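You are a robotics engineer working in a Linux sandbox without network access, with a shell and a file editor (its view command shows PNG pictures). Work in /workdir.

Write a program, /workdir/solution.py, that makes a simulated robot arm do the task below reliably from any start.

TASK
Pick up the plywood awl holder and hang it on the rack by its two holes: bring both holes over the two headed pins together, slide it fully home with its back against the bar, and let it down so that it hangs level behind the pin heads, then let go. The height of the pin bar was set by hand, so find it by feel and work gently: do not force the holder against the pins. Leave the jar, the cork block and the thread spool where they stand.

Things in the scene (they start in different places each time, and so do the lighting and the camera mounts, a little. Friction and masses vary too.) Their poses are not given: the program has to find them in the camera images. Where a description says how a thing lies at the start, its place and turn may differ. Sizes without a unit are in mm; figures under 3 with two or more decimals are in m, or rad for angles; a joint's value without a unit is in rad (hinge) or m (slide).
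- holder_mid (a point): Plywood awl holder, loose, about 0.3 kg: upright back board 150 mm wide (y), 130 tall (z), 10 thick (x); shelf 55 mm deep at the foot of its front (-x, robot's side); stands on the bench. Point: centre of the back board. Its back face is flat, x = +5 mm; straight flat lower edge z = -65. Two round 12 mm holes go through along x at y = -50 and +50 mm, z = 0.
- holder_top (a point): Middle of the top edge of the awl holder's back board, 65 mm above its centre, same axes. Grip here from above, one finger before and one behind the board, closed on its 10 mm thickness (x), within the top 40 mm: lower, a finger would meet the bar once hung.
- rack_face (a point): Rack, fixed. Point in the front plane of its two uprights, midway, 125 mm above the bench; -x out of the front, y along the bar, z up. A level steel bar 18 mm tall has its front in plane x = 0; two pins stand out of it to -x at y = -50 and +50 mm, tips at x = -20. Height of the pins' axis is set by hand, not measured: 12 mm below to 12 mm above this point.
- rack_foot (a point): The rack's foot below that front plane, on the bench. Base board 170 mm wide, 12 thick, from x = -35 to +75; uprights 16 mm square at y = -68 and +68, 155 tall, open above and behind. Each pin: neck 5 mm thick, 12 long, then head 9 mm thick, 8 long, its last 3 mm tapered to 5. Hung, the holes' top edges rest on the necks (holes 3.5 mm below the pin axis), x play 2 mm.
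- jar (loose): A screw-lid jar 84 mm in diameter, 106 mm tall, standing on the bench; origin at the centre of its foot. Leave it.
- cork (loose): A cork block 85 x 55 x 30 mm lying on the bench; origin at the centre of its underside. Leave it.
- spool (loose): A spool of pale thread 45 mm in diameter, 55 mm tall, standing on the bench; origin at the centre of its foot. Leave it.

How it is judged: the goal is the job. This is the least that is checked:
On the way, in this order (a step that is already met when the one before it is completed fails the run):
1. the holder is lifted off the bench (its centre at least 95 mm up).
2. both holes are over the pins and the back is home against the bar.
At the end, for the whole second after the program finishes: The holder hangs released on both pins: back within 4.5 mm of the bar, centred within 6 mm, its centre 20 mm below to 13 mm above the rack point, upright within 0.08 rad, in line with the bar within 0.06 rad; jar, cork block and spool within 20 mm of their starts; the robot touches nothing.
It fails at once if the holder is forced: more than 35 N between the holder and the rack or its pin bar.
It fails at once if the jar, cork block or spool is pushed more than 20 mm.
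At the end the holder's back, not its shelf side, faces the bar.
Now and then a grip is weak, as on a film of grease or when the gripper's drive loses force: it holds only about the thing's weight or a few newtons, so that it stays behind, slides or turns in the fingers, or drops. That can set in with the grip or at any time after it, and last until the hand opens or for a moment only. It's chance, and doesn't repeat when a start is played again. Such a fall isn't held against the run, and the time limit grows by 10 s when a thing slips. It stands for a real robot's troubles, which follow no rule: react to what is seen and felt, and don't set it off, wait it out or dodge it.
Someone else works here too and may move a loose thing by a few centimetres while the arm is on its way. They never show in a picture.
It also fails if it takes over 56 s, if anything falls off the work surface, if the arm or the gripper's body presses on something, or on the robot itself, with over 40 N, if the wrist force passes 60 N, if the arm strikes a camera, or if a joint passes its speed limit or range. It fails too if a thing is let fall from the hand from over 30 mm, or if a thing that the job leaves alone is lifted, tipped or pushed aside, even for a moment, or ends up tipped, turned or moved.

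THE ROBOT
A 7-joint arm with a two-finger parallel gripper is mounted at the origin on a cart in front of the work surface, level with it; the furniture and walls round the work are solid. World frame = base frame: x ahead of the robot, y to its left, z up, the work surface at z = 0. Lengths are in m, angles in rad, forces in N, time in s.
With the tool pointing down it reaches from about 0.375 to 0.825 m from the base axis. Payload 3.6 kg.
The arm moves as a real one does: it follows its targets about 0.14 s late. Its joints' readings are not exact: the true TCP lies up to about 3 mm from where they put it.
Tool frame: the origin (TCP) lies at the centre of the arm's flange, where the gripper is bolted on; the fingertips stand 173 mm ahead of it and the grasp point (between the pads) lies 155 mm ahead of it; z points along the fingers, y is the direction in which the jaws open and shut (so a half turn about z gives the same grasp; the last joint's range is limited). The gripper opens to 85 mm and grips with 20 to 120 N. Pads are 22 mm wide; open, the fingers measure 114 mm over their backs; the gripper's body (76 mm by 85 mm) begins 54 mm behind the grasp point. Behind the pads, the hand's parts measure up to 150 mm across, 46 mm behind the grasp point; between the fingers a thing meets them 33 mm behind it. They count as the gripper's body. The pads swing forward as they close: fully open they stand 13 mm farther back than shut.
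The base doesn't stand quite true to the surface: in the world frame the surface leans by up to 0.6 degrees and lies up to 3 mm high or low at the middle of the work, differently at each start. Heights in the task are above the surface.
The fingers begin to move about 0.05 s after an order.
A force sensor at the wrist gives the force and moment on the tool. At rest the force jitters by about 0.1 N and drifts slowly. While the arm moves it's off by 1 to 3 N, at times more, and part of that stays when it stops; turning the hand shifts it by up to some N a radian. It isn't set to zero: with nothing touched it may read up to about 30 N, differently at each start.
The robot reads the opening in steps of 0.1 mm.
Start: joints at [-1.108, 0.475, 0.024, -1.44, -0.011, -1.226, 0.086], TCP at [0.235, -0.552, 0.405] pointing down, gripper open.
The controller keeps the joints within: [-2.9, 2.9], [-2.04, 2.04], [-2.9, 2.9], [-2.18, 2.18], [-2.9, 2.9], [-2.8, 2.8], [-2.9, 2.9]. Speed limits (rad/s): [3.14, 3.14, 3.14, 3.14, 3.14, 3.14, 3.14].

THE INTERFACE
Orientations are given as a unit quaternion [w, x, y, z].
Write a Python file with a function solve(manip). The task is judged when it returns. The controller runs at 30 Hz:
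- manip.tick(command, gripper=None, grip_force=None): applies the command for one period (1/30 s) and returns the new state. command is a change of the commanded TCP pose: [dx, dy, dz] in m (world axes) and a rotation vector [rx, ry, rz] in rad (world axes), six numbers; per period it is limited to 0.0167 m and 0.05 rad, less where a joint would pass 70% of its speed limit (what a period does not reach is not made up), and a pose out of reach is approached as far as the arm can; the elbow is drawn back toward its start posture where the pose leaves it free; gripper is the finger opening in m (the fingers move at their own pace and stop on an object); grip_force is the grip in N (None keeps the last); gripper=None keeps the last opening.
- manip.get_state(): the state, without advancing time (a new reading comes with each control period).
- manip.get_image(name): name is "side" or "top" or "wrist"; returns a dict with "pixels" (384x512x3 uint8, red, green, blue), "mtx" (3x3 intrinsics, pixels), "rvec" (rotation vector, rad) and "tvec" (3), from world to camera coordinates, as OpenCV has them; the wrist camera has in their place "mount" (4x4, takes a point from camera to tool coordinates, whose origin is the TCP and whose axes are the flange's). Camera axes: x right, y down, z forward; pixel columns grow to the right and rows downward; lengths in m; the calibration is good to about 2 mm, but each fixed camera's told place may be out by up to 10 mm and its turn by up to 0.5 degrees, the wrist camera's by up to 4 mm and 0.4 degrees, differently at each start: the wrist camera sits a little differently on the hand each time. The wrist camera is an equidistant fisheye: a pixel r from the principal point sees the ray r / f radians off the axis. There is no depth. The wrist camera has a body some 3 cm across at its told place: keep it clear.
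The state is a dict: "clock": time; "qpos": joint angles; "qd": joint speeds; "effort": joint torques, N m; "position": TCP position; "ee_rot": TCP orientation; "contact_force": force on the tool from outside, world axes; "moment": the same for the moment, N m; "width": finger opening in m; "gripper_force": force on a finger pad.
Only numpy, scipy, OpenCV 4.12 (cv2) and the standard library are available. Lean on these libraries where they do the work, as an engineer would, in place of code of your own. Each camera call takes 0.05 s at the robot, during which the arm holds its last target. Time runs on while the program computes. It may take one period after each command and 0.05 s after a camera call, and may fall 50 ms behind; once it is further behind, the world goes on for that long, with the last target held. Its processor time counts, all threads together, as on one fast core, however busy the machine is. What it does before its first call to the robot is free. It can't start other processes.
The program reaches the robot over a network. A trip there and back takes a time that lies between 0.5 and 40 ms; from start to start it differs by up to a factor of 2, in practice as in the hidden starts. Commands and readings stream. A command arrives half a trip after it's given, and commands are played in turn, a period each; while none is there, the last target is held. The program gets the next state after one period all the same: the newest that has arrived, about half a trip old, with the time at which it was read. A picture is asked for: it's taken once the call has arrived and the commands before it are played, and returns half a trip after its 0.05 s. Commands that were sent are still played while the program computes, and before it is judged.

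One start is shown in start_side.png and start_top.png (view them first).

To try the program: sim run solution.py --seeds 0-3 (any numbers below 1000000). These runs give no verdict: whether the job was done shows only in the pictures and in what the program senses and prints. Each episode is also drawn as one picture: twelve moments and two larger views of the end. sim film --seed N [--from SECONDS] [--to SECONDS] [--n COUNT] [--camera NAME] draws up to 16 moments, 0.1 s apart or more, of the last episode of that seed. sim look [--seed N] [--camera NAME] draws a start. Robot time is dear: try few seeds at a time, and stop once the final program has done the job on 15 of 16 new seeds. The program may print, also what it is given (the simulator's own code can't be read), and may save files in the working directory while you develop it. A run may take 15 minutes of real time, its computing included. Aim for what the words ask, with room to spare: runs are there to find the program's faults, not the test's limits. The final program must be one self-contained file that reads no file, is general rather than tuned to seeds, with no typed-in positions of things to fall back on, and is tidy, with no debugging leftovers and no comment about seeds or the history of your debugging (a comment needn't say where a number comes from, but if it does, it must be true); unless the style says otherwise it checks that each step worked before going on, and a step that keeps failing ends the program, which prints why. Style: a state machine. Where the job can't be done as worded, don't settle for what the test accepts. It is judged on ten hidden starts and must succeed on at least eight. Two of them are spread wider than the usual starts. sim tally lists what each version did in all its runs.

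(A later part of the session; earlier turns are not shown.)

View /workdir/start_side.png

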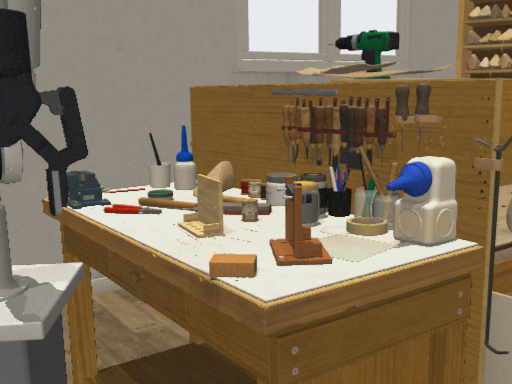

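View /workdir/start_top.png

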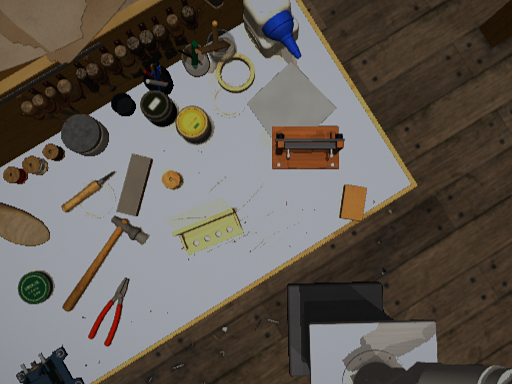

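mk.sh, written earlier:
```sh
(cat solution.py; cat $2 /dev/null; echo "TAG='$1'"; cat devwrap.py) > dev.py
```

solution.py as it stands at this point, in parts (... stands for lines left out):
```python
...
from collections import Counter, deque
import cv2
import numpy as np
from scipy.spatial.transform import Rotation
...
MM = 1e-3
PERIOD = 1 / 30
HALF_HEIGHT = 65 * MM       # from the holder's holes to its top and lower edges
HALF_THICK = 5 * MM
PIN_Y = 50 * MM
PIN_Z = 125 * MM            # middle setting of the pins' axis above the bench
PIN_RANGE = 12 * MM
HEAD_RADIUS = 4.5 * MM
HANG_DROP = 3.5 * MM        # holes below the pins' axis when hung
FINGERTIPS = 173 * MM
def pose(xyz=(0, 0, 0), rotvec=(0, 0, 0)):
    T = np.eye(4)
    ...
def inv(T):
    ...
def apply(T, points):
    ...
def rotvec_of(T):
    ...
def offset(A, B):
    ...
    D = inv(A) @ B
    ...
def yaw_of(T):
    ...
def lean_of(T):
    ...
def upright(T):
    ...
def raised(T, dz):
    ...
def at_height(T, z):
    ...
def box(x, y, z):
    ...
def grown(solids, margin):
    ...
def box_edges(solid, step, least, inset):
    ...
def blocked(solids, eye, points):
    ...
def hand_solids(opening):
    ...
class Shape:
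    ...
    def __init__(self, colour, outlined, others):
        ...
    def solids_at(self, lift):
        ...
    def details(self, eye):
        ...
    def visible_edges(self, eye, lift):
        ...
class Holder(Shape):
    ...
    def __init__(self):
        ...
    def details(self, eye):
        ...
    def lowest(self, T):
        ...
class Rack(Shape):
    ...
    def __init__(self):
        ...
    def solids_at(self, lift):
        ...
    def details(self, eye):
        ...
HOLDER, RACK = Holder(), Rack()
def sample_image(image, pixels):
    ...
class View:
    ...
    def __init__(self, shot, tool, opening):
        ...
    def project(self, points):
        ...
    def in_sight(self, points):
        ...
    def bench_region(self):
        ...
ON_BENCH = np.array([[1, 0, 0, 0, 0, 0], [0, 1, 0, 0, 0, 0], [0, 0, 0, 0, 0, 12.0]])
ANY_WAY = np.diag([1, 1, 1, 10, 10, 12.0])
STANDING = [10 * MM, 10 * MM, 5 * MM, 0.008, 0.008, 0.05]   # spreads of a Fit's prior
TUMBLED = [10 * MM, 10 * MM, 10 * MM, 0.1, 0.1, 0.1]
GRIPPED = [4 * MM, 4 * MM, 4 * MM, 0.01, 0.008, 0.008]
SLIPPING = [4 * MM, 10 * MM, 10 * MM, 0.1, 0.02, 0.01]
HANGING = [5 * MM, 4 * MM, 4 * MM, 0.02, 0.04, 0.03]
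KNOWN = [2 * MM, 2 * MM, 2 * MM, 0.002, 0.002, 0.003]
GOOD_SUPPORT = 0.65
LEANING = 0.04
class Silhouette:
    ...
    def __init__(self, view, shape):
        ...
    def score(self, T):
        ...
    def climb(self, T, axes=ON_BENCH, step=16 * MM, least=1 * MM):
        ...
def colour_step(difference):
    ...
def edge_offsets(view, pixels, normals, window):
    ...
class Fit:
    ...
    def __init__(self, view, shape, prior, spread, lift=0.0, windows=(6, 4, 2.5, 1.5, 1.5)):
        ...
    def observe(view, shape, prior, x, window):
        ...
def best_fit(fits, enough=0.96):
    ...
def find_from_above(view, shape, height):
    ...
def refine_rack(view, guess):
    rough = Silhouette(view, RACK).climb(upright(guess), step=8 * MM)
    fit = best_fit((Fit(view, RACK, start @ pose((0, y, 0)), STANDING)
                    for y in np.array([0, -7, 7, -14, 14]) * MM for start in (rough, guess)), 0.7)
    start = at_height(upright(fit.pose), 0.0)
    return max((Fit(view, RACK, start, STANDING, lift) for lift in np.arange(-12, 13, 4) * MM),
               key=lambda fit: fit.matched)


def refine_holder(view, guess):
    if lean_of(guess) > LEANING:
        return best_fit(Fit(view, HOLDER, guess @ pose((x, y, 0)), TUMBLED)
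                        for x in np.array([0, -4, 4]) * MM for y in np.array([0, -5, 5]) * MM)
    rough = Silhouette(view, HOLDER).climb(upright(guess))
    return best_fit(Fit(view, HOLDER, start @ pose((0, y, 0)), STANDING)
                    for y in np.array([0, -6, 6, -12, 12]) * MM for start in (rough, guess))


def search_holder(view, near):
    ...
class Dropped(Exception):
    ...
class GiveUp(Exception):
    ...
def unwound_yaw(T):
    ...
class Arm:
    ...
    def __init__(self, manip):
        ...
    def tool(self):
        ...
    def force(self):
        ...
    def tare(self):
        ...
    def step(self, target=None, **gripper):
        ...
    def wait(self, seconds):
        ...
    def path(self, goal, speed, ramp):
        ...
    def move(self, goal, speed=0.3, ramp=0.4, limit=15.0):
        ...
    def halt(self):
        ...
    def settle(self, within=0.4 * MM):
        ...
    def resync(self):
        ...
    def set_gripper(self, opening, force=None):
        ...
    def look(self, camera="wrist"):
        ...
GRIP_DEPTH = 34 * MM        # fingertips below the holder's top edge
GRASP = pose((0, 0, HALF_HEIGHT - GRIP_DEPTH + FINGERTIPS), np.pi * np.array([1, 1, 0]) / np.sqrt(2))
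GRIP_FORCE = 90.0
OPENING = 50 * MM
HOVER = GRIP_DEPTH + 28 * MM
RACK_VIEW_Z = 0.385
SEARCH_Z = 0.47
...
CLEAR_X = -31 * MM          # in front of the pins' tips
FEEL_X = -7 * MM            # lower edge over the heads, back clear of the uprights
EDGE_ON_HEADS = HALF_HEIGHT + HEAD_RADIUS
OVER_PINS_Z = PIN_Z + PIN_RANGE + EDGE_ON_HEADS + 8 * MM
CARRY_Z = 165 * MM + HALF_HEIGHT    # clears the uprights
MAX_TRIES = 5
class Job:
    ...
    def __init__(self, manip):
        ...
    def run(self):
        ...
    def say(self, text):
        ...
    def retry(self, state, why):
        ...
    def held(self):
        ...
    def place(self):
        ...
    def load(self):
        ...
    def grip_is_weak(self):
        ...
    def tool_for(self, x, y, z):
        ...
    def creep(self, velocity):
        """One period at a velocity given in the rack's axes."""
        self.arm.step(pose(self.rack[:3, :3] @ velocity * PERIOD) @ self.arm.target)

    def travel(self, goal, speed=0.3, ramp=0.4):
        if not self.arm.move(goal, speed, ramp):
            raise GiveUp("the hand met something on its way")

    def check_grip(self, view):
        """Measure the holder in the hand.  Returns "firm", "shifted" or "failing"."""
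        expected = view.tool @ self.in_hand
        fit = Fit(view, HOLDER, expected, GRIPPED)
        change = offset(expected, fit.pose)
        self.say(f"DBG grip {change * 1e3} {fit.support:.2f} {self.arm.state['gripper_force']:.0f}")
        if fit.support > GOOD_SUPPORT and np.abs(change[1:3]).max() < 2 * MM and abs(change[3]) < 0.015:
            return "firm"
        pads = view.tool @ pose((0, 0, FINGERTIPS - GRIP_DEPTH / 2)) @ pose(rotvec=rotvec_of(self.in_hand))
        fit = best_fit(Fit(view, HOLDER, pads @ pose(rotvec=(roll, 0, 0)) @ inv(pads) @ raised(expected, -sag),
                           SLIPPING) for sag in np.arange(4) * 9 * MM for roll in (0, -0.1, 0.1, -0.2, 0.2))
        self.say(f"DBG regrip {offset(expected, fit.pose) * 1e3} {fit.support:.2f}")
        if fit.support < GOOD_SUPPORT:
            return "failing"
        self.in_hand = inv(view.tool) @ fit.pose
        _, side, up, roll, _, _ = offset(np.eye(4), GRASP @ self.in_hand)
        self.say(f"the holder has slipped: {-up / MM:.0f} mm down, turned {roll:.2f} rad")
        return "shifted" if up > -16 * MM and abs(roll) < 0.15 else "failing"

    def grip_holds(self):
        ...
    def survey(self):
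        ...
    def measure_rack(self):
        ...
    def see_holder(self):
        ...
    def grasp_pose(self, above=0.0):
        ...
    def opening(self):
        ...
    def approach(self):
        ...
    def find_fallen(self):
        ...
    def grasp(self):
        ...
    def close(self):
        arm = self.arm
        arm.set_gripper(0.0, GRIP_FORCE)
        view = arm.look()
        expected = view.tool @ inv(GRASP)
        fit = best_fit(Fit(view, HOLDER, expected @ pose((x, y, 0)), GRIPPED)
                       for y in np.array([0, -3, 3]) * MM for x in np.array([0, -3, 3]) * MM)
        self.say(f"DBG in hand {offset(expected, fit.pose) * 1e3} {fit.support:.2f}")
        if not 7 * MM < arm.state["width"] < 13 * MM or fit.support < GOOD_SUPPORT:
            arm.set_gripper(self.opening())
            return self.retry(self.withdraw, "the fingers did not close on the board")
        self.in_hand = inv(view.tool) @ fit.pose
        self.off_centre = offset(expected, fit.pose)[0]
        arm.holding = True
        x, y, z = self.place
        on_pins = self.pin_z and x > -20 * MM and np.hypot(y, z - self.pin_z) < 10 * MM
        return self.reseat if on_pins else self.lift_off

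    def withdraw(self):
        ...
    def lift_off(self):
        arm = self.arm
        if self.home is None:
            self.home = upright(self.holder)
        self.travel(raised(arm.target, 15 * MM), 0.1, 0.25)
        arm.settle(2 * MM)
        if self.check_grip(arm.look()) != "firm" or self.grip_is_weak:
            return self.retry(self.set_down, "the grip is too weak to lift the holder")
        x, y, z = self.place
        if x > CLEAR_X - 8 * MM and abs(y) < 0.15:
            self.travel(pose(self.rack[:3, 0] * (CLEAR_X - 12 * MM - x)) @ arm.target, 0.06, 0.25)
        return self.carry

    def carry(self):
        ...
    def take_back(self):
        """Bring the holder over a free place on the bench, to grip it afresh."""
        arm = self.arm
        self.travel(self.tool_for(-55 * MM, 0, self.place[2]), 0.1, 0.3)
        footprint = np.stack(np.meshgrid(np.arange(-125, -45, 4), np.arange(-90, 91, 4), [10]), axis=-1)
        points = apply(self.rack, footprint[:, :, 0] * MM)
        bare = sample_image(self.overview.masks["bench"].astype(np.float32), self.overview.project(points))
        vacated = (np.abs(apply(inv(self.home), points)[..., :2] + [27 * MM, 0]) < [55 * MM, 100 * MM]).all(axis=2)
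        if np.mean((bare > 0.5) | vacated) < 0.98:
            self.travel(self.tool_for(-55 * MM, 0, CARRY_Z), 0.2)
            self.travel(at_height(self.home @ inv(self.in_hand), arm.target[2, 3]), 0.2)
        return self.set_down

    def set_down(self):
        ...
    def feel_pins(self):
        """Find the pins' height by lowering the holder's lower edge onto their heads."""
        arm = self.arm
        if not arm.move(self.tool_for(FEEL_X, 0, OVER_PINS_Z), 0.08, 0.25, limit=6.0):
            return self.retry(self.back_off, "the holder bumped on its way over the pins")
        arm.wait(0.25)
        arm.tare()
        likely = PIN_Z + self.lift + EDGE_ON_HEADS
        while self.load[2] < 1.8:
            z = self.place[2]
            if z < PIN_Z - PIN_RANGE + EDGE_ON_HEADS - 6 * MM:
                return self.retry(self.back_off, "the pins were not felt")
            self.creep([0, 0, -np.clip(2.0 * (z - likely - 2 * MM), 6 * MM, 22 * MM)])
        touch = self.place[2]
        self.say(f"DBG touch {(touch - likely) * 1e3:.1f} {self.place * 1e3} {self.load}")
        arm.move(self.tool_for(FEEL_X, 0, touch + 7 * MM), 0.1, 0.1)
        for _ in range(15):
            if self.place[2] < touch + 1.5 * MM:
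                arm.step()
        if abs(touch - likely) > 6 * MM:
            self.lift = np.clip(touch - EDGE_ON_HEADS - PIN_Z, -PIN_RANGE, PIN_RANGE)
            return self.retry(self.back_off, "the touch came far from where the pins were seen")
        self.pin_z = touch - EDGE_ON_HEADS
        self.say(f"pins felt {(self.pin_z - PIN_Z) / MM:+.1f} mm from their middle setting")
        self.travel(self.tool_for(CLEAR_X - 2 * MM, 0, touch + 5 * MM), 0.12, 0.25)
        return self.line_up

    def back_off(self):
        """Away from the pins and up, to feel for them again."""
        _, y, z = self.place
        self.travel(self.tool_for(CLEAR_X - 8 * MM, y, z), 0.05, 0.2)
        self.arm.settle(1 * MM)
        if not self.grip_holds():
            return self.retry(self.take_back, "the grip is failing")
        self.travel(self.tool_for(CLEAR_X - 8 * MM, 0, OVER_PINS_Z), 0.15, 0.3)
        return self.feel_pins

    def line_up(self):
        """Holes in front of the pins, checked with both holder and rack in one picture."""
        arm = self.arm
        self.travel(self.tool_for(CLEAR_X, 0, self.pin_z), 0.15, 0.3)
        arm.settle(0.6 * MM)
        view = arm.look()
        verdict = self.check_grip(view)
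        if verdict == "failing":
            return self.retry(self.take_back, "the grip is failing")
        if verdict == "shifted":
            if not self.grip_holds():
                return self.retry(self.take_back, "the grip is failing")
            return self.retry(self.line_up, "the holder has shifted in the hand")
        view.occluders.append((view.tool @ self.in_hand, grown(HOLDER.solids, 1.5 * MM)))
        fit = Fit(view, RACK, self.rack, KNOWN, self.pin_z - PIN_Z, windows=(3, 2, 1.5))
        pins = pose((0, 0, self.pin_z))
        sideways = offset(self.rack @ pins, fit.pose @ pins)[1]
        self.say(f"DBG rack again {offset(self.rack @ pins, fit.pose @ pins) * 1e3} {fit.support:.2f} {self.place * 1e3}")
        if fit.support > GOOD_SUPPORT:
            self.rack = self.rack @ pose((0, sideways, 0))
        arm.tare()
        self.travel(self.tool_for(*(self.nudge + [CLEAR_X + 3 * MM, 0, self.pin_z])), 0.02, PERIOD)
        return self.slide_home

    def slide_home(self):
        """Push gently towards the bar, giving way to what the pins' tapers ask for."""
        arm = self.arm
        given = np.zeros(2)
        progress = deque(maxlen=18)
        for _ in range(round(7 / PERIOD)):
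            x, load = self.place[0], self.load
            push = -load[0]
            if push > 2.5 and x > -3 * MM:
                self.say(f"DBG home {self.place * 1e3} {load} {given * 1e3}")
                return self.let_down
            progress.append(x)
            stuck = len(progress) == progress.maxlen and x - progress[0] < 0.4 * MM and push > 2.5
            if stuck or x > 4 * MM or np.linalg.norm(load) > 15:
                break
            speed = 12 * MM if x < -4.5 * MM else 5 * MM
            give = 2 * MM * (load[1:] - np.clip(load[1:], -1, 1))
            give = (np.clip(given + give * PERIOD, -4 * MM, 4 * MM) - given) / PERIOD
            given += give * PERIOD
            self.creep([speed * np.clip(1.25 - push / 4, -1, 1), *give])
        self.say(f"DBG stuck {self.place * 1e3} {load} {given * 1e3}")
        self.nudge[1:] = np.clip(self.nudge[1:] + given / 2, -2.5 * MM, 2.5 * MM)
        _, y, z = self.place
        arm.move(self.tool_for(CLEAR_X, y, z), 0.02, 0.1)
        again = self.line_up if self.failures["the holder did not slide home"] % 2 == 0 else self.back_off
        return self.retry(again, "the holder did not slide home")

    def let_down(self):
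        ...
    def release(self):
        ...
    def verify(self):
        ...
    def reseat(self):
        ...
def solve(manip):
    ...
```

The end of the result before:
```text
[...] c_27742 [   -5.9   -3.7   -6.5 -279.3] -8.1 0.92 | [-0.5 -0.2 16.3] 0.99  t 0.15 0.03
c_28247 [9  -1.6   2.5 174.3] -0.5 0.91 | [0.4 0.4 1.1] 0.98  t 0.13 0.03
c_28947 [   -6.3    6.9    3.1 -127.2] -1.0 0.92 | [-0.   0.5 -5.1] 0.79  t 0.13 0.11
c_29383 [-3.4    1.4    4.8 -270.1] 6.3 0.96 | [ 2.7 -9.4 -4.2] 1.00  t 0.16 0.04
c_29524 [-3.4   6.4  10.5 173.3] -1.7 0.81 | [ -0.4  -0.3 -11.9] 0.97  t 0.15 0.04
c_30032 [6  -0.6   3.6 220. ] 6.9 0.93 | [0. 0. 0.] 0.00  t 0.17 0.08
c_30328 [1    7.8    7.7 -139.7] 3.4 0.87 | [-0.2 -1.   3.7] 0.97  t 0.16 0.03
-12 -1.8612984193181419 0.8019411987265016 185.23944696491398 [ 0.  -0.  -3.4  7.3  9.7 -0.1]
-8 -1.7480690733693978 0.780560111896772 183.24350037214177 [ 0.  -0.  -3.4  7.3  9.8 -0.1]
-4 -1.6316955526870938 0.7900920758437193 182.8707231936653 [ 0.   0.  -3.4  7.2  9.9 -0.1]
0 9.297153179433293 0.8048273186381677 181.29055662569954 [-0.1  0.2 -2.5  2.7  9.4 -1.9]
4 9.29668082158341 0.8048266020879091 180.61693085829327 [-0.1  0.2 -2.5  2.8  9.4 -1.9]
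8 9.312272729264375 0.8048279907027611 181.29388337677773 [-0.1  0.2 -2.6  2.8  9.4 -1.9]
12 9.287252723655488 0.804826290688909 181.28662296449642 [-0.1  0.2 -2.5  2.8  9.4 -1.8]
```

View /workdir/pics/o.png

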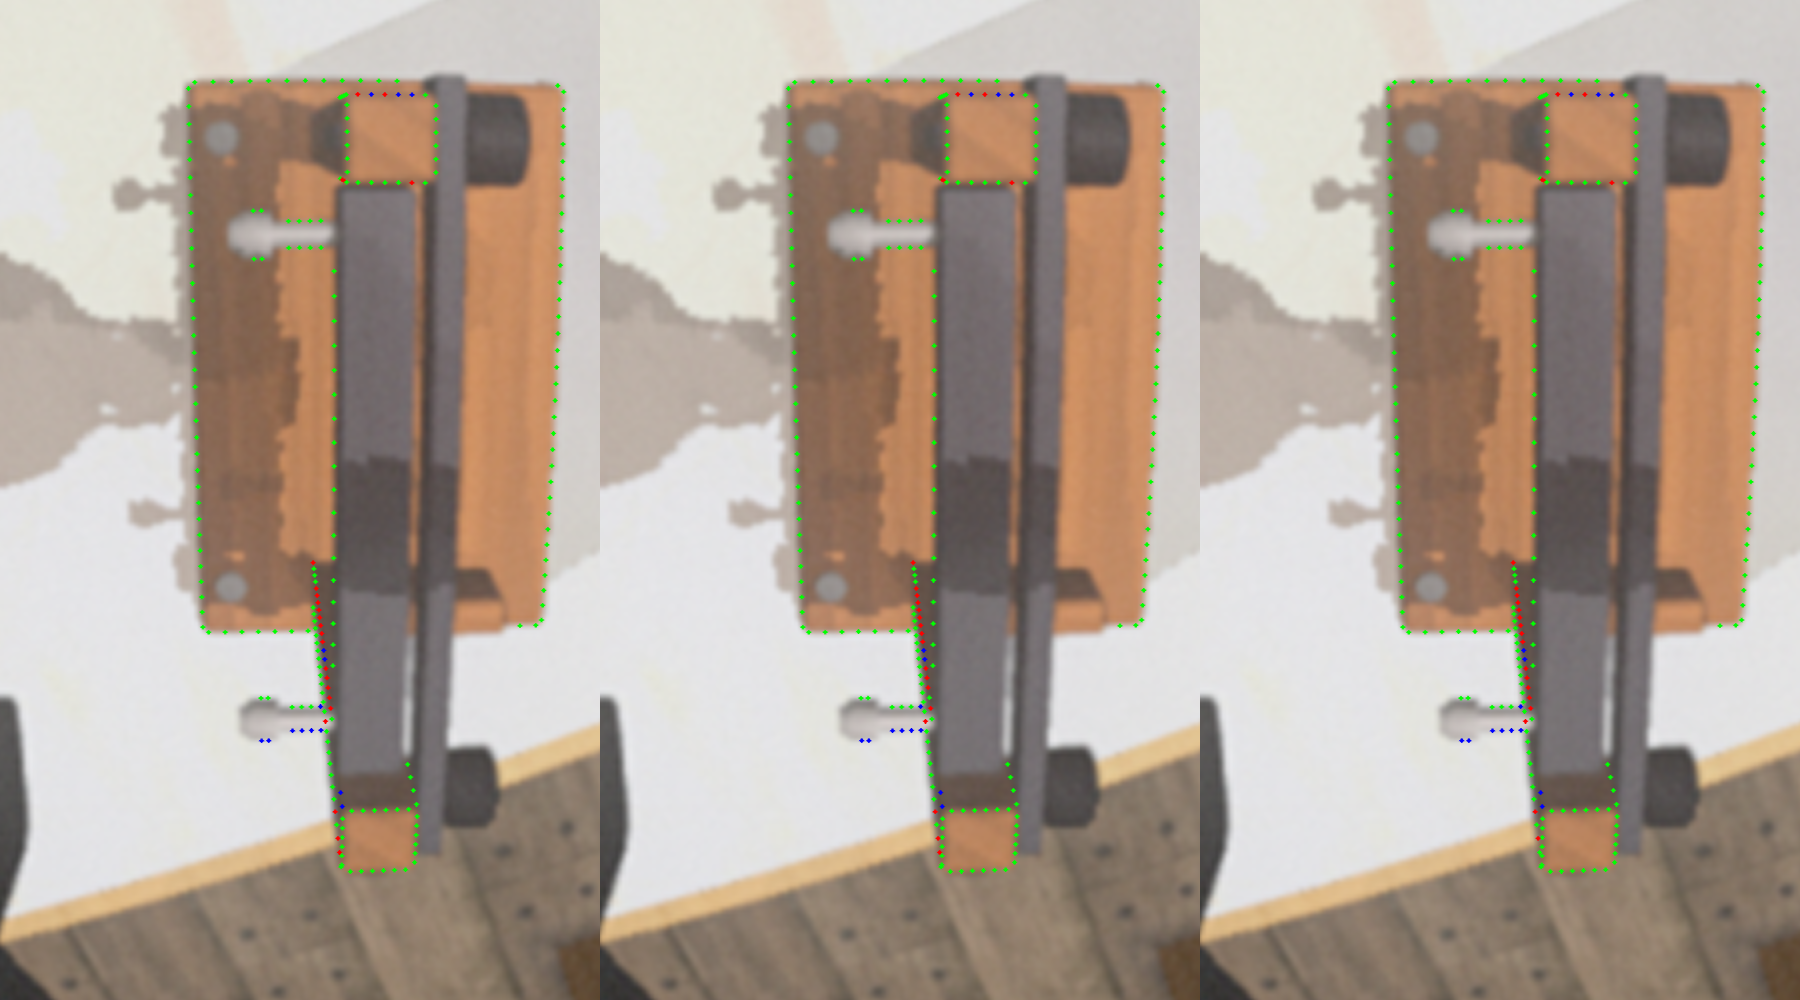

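```bash
cd /workdir; python3 - <<'E'
s=open('solution.py').read()
def rep(a,b):
    global s
    assert s.count(a)==1,a
    s=s.replace(a,b)
def between(a,b,new):
    global s
    i=s.index(a);j=s.index(b,i);s=s[:i]+new+s[j:]
between('    return max((Fit(view, RACK, start','\n\ndef refine_holder','''    fits = [Fit(view, RACK, start, STANDING, lift) for lift in np.arange(-12, 13, 4) * MM]
    # A faint pin can fit at two heights; the higher is the safe one to expect.
    best = max(fit.matched for fit in fits)
    return max((fit for fit in fits if fit.matched > 0.96 * best), key=lambda fit: fit.lift)
''')
between('        if abs(touch - likely) > 6','        self.pin_z = touch','''        if touch > PIN_Z + PIN_RANGE + EDGE_ON_HEADS + 5 * MM:
            return self.retry(self.back_off, "the holder touched higher up than the pins can be")
''')
rep('6 * MM, 22 * MM)','6 * MM, 20 * MM)')
between('        verdict = self.check_grip(view)\n','        view.occluders','''        if self.check_grip(view) != "firm":
            return self.retry(self.back_off, "the holder has moved in the hand")
''')
rep('''        _, y, z = self.place
        self.travel(self.tool_for(CLEAR_X - 8 * MM, y, z), 0.05, 0.2)
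        self.arm.settle(1 * MM)
        if not self.grip_holds():''','''        self.pull_out(CLEAR_X - 8 * MM, 0.05)
        self.arm.settle(1 * MM)
        if not self.grip_holds() or self.grip_is_weak:''')
rep('''        _, y, z = self.place
        arm.move(self.tool_for(CLEAR_X, y, z), 0.02, 0.1)
''','''        self.pull_out(CLEAR_X, 0.02)
''')
rep('''            self.travel(pose(self.rack[:3, 0] * (CLEAR_X - 12 * MM - x)) @ arm.target, 0.06, 0.25)
''','''            self.pull_out(CLEAR_X - 12 * MM, 0.06)
''')
rep('''        x, y, z = self.place
        if x > CLEAR_X''','''        x, y, _ = self.place
        if x > CLEAR_X''')
rep('''        self.travel(self.tool_for(-55 * MM, 0, self.place[2]), 0.1, 0.3)
''','''        self.pull_out(-55 * MM, 0.1)
''')
rep('''    def check_grip(''','''    def pull_out(self, x, speed):
        """Straight away from the rack, until the holder's back is at x."""
        self.travel(pose(self.rack[:3, 0] * (x - self.place[0])) @ self.arm.tool, speed, 0.2)

    def check_grip(''')
open('solution.py','w').write(s)
E
cat > inject.py <<'E'

PLAN = {  # top-camera tag: (state, delay s, periods open)
    29404: ("carry", 0.55, 9), 29046: ("carry", 1.5, 9), 29818: ("feel_pins", 0.3, 9),
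    28364: ("line_up", 0.4, 9), 29153: ("slide_home", 0.2, 9), 28947: ("feel_pins", 1.6, 9),
    25657: ("slide_home", 1.9, 4), 26209: ("carry", 1.4, 2)}
_armed = {}
def _hook(name):
    f = getattr(Job, name)
    def g(self):
        plan = PLAN.get(int(abs(self.overview.to_camera[0, 3]) * 1e5))
        if plan and plan[0] == name and not _armed:
            _armed.update(t=self.arm.state["clock"] + plan[1], n=plan[2], k=0)
        return f(self)
    g.__name__ = name
    setattr(Job, name, g)
for _n in ("carry", "feel_pins", "line_up", "slide_home", "let_down"): _hook(_n)
_step = Arm.step
def _step2(self, target=None, **g):
    if _armed and self.state["clock"] >= _armed["t"] and _armed["k"] <= _armed["n"]:
        g = dict(gripper=0.0104 if _armed["k"] < _armed["n"] else 0.0)
        if _armed["k"] == 0: print("INJECT", self.state["clock"])
        _armed["k"] += 1
    _step(self, target, **g)
Arm.step = _step2
E
sh mk.sh d inject.py; sim run dev.py --seeds 0-7 | grep -v 'DBG rack'
```

```text
seed 0: ran (11.52 s, 0.68 s of it while the program computed)
  peaks (forces smoothed over 0.04 s; joint_speed as a share of its limit): {'wrist_N': 4.87, 'joint_speed': 0.26}
  printed:
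      4.8 s  DBG holder [541.4 250.6  67.3   4.4   6.  -29. ] 0.99
      6.0 s  DBG holder [541.4 249.7  67.    0.6   6.6 -30.4] 0.98
      6.6 s  DBG in hand [ 1.1 -0.7 -0.2  0.6  6.6  0.1] 0.98
      7.4 s  DBG grip [ 0.  -0.1 -0.3  1.2  0.4  0.2] 0.96 88
    INJECT 7.9583
      8.4 s  the holder fell out of the hand; next: find_fallen
      9.8 s  DBG fallen [ 603.8  324.3    6.7 -445.  1520.3  440.9] 0.92
      9.8 s  giving up: the holder has toppled over
    saved d_29404
seed 1: ran (28.67 s, 0.62 s of it while the program computed)
  peaks (forces smoothed over 0.04 s; joint_speed as a share of its limit): {'wrist_N': 12.37, 'joint_speed': 0.32}
  printed:
      5.1 s  DBG holder [442.1 192.9  65.8  -4.1   8.3 111.2] 0.99
      6.3 s  DBG holder [442.  193.1  65.3  -1.    8.9 112.1] 1.00
      7.0 s  DBG in hand [-2.9 -0.5 -0.5 -2.8  7.   1.7] 0.98
      7.7 s  DBG grip [ 0.1 -0.  -0.4 -0.6 -2.3  0.3] 0.98 88
    INJECT 9.225
      9.7 s  the holder fell out of the hand; next: find_fallen
     11.4 s  DBG fallen [ 585.7  122.9   72.9   24.4 -160.7  223. ] 0.96
     13.2 s  DBG holder [ 586.1  122.9   72.6   23.4 -161.2  223. ] 0.99
     14.5 s  DBG holder [ 586.1  123.1   73.7   24.  -163.7  222.1] 0.98
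     15.1 s  DBG in hand [-2.8 -0.2  0.2  1.8  3.2 -0.9] 0.96
     15.8 s  DBG grip [-0.1 -0.1 -0.1 -1.8  0.5 -0.6] 0.99 88
     17.5 s  DBG grip [ 0.3 -0.  -0.4 -0.9  0.4  1. ] 0.96 88
     19.6 s  DBG touch 0.1 [ -6.1   0.5 203.1] [-0.1  0.3  2.3]
     20.0 s  pins felt +8.6 mm from their middle setting
     21.6 s  DBG grip [ 0.2  0.  -0.1 -0.4 -0.   1.6] 0.99 88
     24.8 s  DBG home [ -0.2   0.4 133.4] [-3.2  0.2  1.2] [0. 0.]
     25.8 s  DBG seated [ -0.1   0.4 130. ] -3.6 [-4.8  0.5  7.8]
     27.4 s  DBG hung [ 0.   0.1  0.3 -4.5 -4.4  1.4] 1.00
     27.4 s  the holder hangs on both pins
    saved d_29046
seed 2: ran (32.55 s, 0.88 s of it while the program computed)
  peaks (forces smoothed over 0.04 s; joint_speed as a share of its limit): {'wrist_N': 9.99, 'joint_speed': 0.25}; upsets: ['holder was moved 19 mm at 4.5 s']
  printed:
      6.0 s  DBG holder [364.2 350.1  62.    4.7  -4.1 435.7] 0.99
      7.3 s  DBG holder [362.7 350.7  62.2   6.1  -4.1 438.9] 0.98
      8.0 s  DBG in hand [ 0.8 -2.6  0.3  2.5 -1.1 -3.7] 0.99
      8.7 s  DBG grip [ 0.   0.  -0.1  0.6 -0.   0.1] 0.99 87
     11.5 s  DBG grip [ 0.1  0.  -0.1  0.7 -1.   0. ] 0.86 88
    INJECT 11.7917
     12.3 s  the holder fell out of the hand; next: find_fallen
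     13.8 s  DBG fallen [ 632.   189.3   62.9    3.7   -1.  -224.2] 0.78
     15.6 s  DBG holder [ 632.   189.3   62.3    1.1   -1.3 -223.9] 0.94
     16.9 s  DBG holder [ 631.8  188.9   62.9    2.3   -2.  -224.6] 1.00
     17.5 s  DBG in hand [ 0.8 -1.   0.2  4.4 -0.1 -3. ] 0.92
     18.4 s  DBG grip [ 0.  -0.   0.2 -0.1 -1.3 -0.5] 0.93 88
     20.2 s  DBG grip [ 0.1  0.1  0.4 -0.2 -1.4  0.1] 0.88 88
     23.4 s  DBG touch -1.2 [ -6.7   0.7 187.4] [-0.3  0.1  2.3]
     23.8 s  pins felt -7.1 mm from their middle setting
     25.4 s  DBG grip [ 0.1  0.   0.5  0.3 -1.4 -0.1] 0.89 88
     28.6 s  DBG home [ -0.1   0.4 117.4] [-3.3 -0.6  1.2] [0. 0.]
     29.6 s  DBG seated [  0.    0.8 114.4] -3.5 [-5.3 -1.2  8.5]
     31.2 s  DBG hung [ 0.2  0.4  1.  -1.6 -5.9  2. ] 0.91
     31.2 s  the holder hangs on both pins
    saved d_29818
seed 3: ran (36.82 s, 0.99 s of it while the program computed)
  peaks (forces smoothed over 0.04 s; joint_speed as a share of its limit): {'wrist_N': 11.5, 'joint_speed': 0.22}; upsets: ['holder was moved 25 mm at 2.6 s']
  printed:
      5.2 s  DBG holder [469.  321.1  62.   -0.6  -3.5 -42. ] 0.99
      5.2 s  the holder is not under the hand; next: approach
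      6.7 s  DBG holder [469.6 320.8  61.8  -1.9  -4.8 -42.8] 0.96
      8.0 s  DBG holder [469.4 320.9  61.3  -1.7  -3.5 -41.6] 0.96
      8.5 s  DBG in hand [ 0.3  0.4  0.9 -0.   2.3  0.3] 0.92
      9.3 s  DBG grip [ 0.  -0.  -0.2 -0.2  0.2 -0.1] 0.92 88
     11.4 s  DBG grip [  0.2   0.8  -0.1 -10.2   1.4   2.3] 0.91 88
     14.2 s  DBG touch -0.7 [ -6.8   1.1 194.5] [0.1 0.8 2.1]
     14.5 s  pins felt +0.0 mm from their middle setting
    INJECT 15.4083
     15.8 s  the holder fell out of the hand; next: find_fallen
     18.1 s  DBG fallen [543.2 162.1  62.   -1.6  -6.3 174.9] 0.97
     20.2 s  DBG holder [543.7 162.7  61.3  -2.4  -4.4 175.5] 0.98
     21.4 s  DBG holder [544.1 162.4  61.6  -2.9  -4.  174.7] 0.96
     22.1 s  DBG in hand [ 0.4 -1.1  0.6 -4.6  1.8 -0.5] 0.95
     22.9 s  DBG grip [-0.1  0.   0.1 -1.   0.1 -0.3] 0.93 88
     24.7 s  DBG grip [  0.1   1.1   0.6 -14.4   1.5   1.7] 0.82 88
     27.5 s  DBG touch -1.1 [ -6.8   0.8 194.2] [-0.3  0.6  2.4]
     27.9 s  pins felt -0.3 mm from their middle setting
     29.6 s  DBG grip [-0.1 -0.   0.2 -0.2  0.9 -1. ] 0.95 88
     32.9 s  DBG home [  0.4   0.5 124.2] [-3.3 -0.6  1. ] [0. 0.]
     33.9 s  DBG seated [  0.5   1.6 121.4] -3.2 [-5.1 -0.8 10. ]
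     35.4 s  DBG hung [  0.1   0.6  -0.1 -10.   -8.8   0.2] 0.92
     35.4 s  the holder hangs on both pins
    saved d_28364
seed 4: ran (34.92 s, 0.72 s of it while the program computed)
  peaks (forces smoothed over 0.04 s; joint_speed as a share of its limit): {'wrist_N': 9.31, 'joint_speed': 0.27}
  printed:
      5.4 s  DBG holder [476.8 399.1  62.9  -1.4   8.4 121.8] 0.97
      7.1 s  DBG holder [477.9 398.2  63.   -2.9   7.8 120.1] 1.00
      7.7 s  DBG in hand [-0.   0.3  0.  -2.8  5.3  2. ] 1.00
      8.5 s  DBG grip [ 0.1 -0.  -0.3 -0.4 -1.2  0.5] 1.00 88
     10.6 s  DBG grip [ 0.2  0.1  0.2  0.5 -2.6 -0. ] 0.97 88
     12.8 s  DBG touch -0.2 [ -6.1  -1.  202.5] [-0.4  0.4  2.1]
     13.1 s  pins felt +8.0 mm from their middle setting
     14.8 s  DBG grip [ 0.2  0.1  0.4  0.7 -3.1  0.5] 1.00 88
    INJECT 15.1917
     15.7 s  the holder fell out of the hand; next: find_fallen
     17.3 s  DBG fallen [ 508.2  250.9   73.5  -35.4 -178.8 -206.6] 0.99
     19.2 s  DBG holder [ 509.6  250.8   74.3  -33.1 -181.2 -205.6] 0.96
     20.4 s  DBG holder [ 509.8  250.8   73.9  -32.6 -180.1 -205.9] 1.00
     21.1 s  DBG in hand [0.2 1.9 0.1 1.  0.9 2. ] 1.00
     21.8 s  DBG grip [-0.  -0.  -0.  -0.6  0.9  1.5] 0.98 80
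     23.6 s  DBG grip [ 0.1  0.4  0.2 -3.5  0.4  1.2] 0.97 80
     25.8 s  DBG touch 0.0 [ -6.1  -1.  202.7] [-0.5  0.2  2.3]
     26.1 s  pins felt +8.2 mm from their middle setting
     27.8 s  DBG grip [0.  0.2 0.1 3.1 0.1 0.5] 0.98 80
     30.8 s  DBG home [ -0.3  -1.4 133. ] [-3.   0.2  0.8] [0. 0.]
     32.0 s  DBG seated [ -0.1  -0.2 129.7] -3.5 [-4.   0.1  7.8]
     33.5 s  DBG hung [ -0.2   1.    0.6 -19.2  -4.4   1.7] 0.96
     33.5 s  the holder hangs on both pins
    saved d_29153
seed 5: ran (31.35 s, 1.18 s of it while the program computed)
  peaks (forces smoothed over 0.04 s; joint_speed as a share of its limit): {'wrist_N': 12.22, 'joint_speed': 0.29}
  printed:
      5.2 s  DBG holder [394.5 272.3  60.3   5.7  -0.7 561. ] 0.90
      6.7 s  DBG holder [393.5 272.4  60.    7.5   0.1 561.9] 0.85
      7.4 s  DBG in hand [ 1.2  0.2  0.5  6.   0.8 -3.3] 0.93
      8.2 s  DBG grip [  0.1  -0.2 -13.   -0.1  -4.3  -0.5] 0.91 8
      8.2 s  DBG regrip [  0.1  -0.3 -14.4  -1.1  -1.4  -0.3] 0.92
      8.2 s  the holder has slipped: 14 mm down, turned 0.00 rad
      8.2 s  the grip is too weak to lift the holder; next: set_down
      9.5 s  DBG holder [395.4 273.7  60.4   6.4  -1.7 557. ] 0.88
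     10.3 s  DBG holder [395.1 273.4  60.1   6.2  -0.6 557.5] 0.94
     11.0 s  DBG in hand [ 1.3 -0.6  0.5  4.8 -0.4 -2.7] 0.94
     11.9 s  DBG grip [ 0.   0.   0.2  0.5 -0.5  0.1] 0.95 88
     13.9 s  DBG grip [ 0.1  0.2 -0.5 -3.9  0.2 -0.9] 0.90 88
    INJECT 15.525
     15.7 s  DBG touch 8.9 [ -6.8   1.2 202.4] [0.4 0.3 2.1]
     16.1 s  pins felt +7.9 mm from their middle setting
     17.8 s  DBG grip [ 0.2 -2.  -5.2 -2.7 -4.8  0.4] 0.11 88
     17.8 s  DBG regrip [ 0.1  6.4 -6.7  1.1 -1.6  0.5] 0.98
     17.8 s  the holder has slipped: 6 mm down, turned 0.01 rad
     17.8 s  the holder has moved in the hand; next: back_off
     18.5 s  DBG grip [ 0.   0.   0.1  0.4 -0.3  0. ] 0.98 88
     22.1 s  DBG touch 0.0 [ -6.9   0.8 193.5] [-0.1  0.3  2. ]
     22.5 s  pins felt -1.0 mm from their middle setting
     24.1 s  DBG grip [ 0.   0.2  0.1 -1.3 -0.6  0.4] 1.00 88
     27.3 s  DBG home [ -0.    0.3 123.6] [-2.7 -0.3  0.7] [0. 0.]
     28.4 s  DBG seated [  0.1   0.9 120.5] -3.4 [-5.6 -1.3  9. ]
     30.0 s  DBG hung [  0.1   1.8   1.5 -13.1  -8.3   1.2] 0.97
     30.0 s  the holder hangs on both pins
    saved d_28947
seed 6: ran (20.46 s, 0.28 s of it while the program computed)
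  peaks (forces smoothed over 0.04 s; joint_speed as a share of its limit): {'wrist_N': 11.97, 'joint_speed': 0.42}
  printed:
      4.7 s  DBG holder [ 521.6  211.1   68.3   -0.7   10.2 -580.5] 0.98
      5.9 s  DBG holder [ 521.9  211.2   68.3   -1.6   10.  -580.2] 1.00
      6.5 s  DBG in hand [ 1.   0.7  0.5 -4.2  7.7  0.7] 1.00
      7.2 s  DBG grip [ 0.2 -0.1 -0.7 -1.3 -1.6 -0.1] 1.00 88
      9.3 s  DBG grip [ 0.3  0.6  0.4 -3.3 -4.2  0.8] 0.99 88
     11.7 s  DBG touch -0.1 [ -6.7   0.5 200. ] [-0.  -0.1  2.3]
     12.0 s  pins felt +5.5 mm from their middle setting
     13.6 s  DBG grip [ 0.2  0.1  0.1  0.1 -3.5  0.2] 1.00 88
    INJECT 15.7333
     16.7 s  DBG home [  0.1   0.5 131.2] [-3.1 -0.2  1.2] [-0.  1.]
     17.6 s  DBG seated [  0.2   0.9 129.1] -1.3 [-7.2 -0.   9.6]
     19.1 s  DBG hung [ 0.   0.3  0.8  2.9 -5.6  0.8] 0.92
     19.1 s  the holder hangs on both pins
    saved d_25657
seed 7: ran (21.63 s, 0.33 s of it while the program computed)
  peaks (forces smoothed over 0.04 s; joint_speed as a share of its limit): {'wrist_N': 8.96, 'joint_speed': 0.24}
  printed:
      4.5 s  DBG holder [ 503.2  244.2   64.     2.6   -0.4 -236. ] 1.00
      5.8 s  DBG holder [ 503.6  244.1   64.4    2.2   -1.5 -236.8] 0.99
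      6.3 s  DBG in hand [-0.9  0.2  0.9  1.9 -1.1  1.8] 0.99
      7.0 s  DBG grip [-0.  -0.   0.2 -0.2 -0.3 -0.6] 0.97 88
    INJECT 8.45
      8.9 s  DBG grip [  0.2  -0.7 -13.6  -4.   -3.4   0.4] 0.99 89
      8.9 s  DBG regrip [  0.   -0.7 -15.8  -4.1   1.    0.5] 0.99
      8.9 s  the holder has slipped: 15 mm down, turned -0.00 rad
      9.3 s  DBG grip [-0.  -0.  -0.2  0.   0.2 -0.3] 0.97 89
     12.6 s  DBG touch -0.7 [ -6.9   0.6 182.9] [-0.2  0.3  2.1]
     12.9 s  pins felt -11.6 mm from their middle setting
     14.6 s  DBG grip [ 0.   0.   0.6  0.7 -1.6  0.9] 0.97 89
     17.8 s  DBG home [  0.1   0.3 113. ] [-3.2 -0.2  0.8] [0. 0.]
     18.8 s  DBG seated [  0.3   1.  110.1] -3.3 [-3.5 -1.   6.1]
     20.3 s  DBG hung [ 0.4  0.1  0.7  0.2 -2.8  2.4] 0.95
     20.3 s  the holder hangs on both pins
    saved d_26209
seed 0 drawn, picture: /workdir/pics/film_38_0.png
seed 1 drawn, picture: /workdir/pics/film_38_1.png
seed 2 drawn, picture: /workdir/pics/film_38_2.png
seed 3 drawn, picture: /workdir/pics/film_38_3.png
seed 4 drawn, picture: /workdir/pics/film_38_4.png
seed 5 drawn, picture: /workdir/pics/film_38_5.png
seed 6 drawn, picture: /workdir/pics/film_38_6.png
seed 7 drawn, picture: /workdir/pics/film_38_7.png
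8 run
```

View /workdir/pics/film_38_0.png

View /workdir/pics/film_38_4.png

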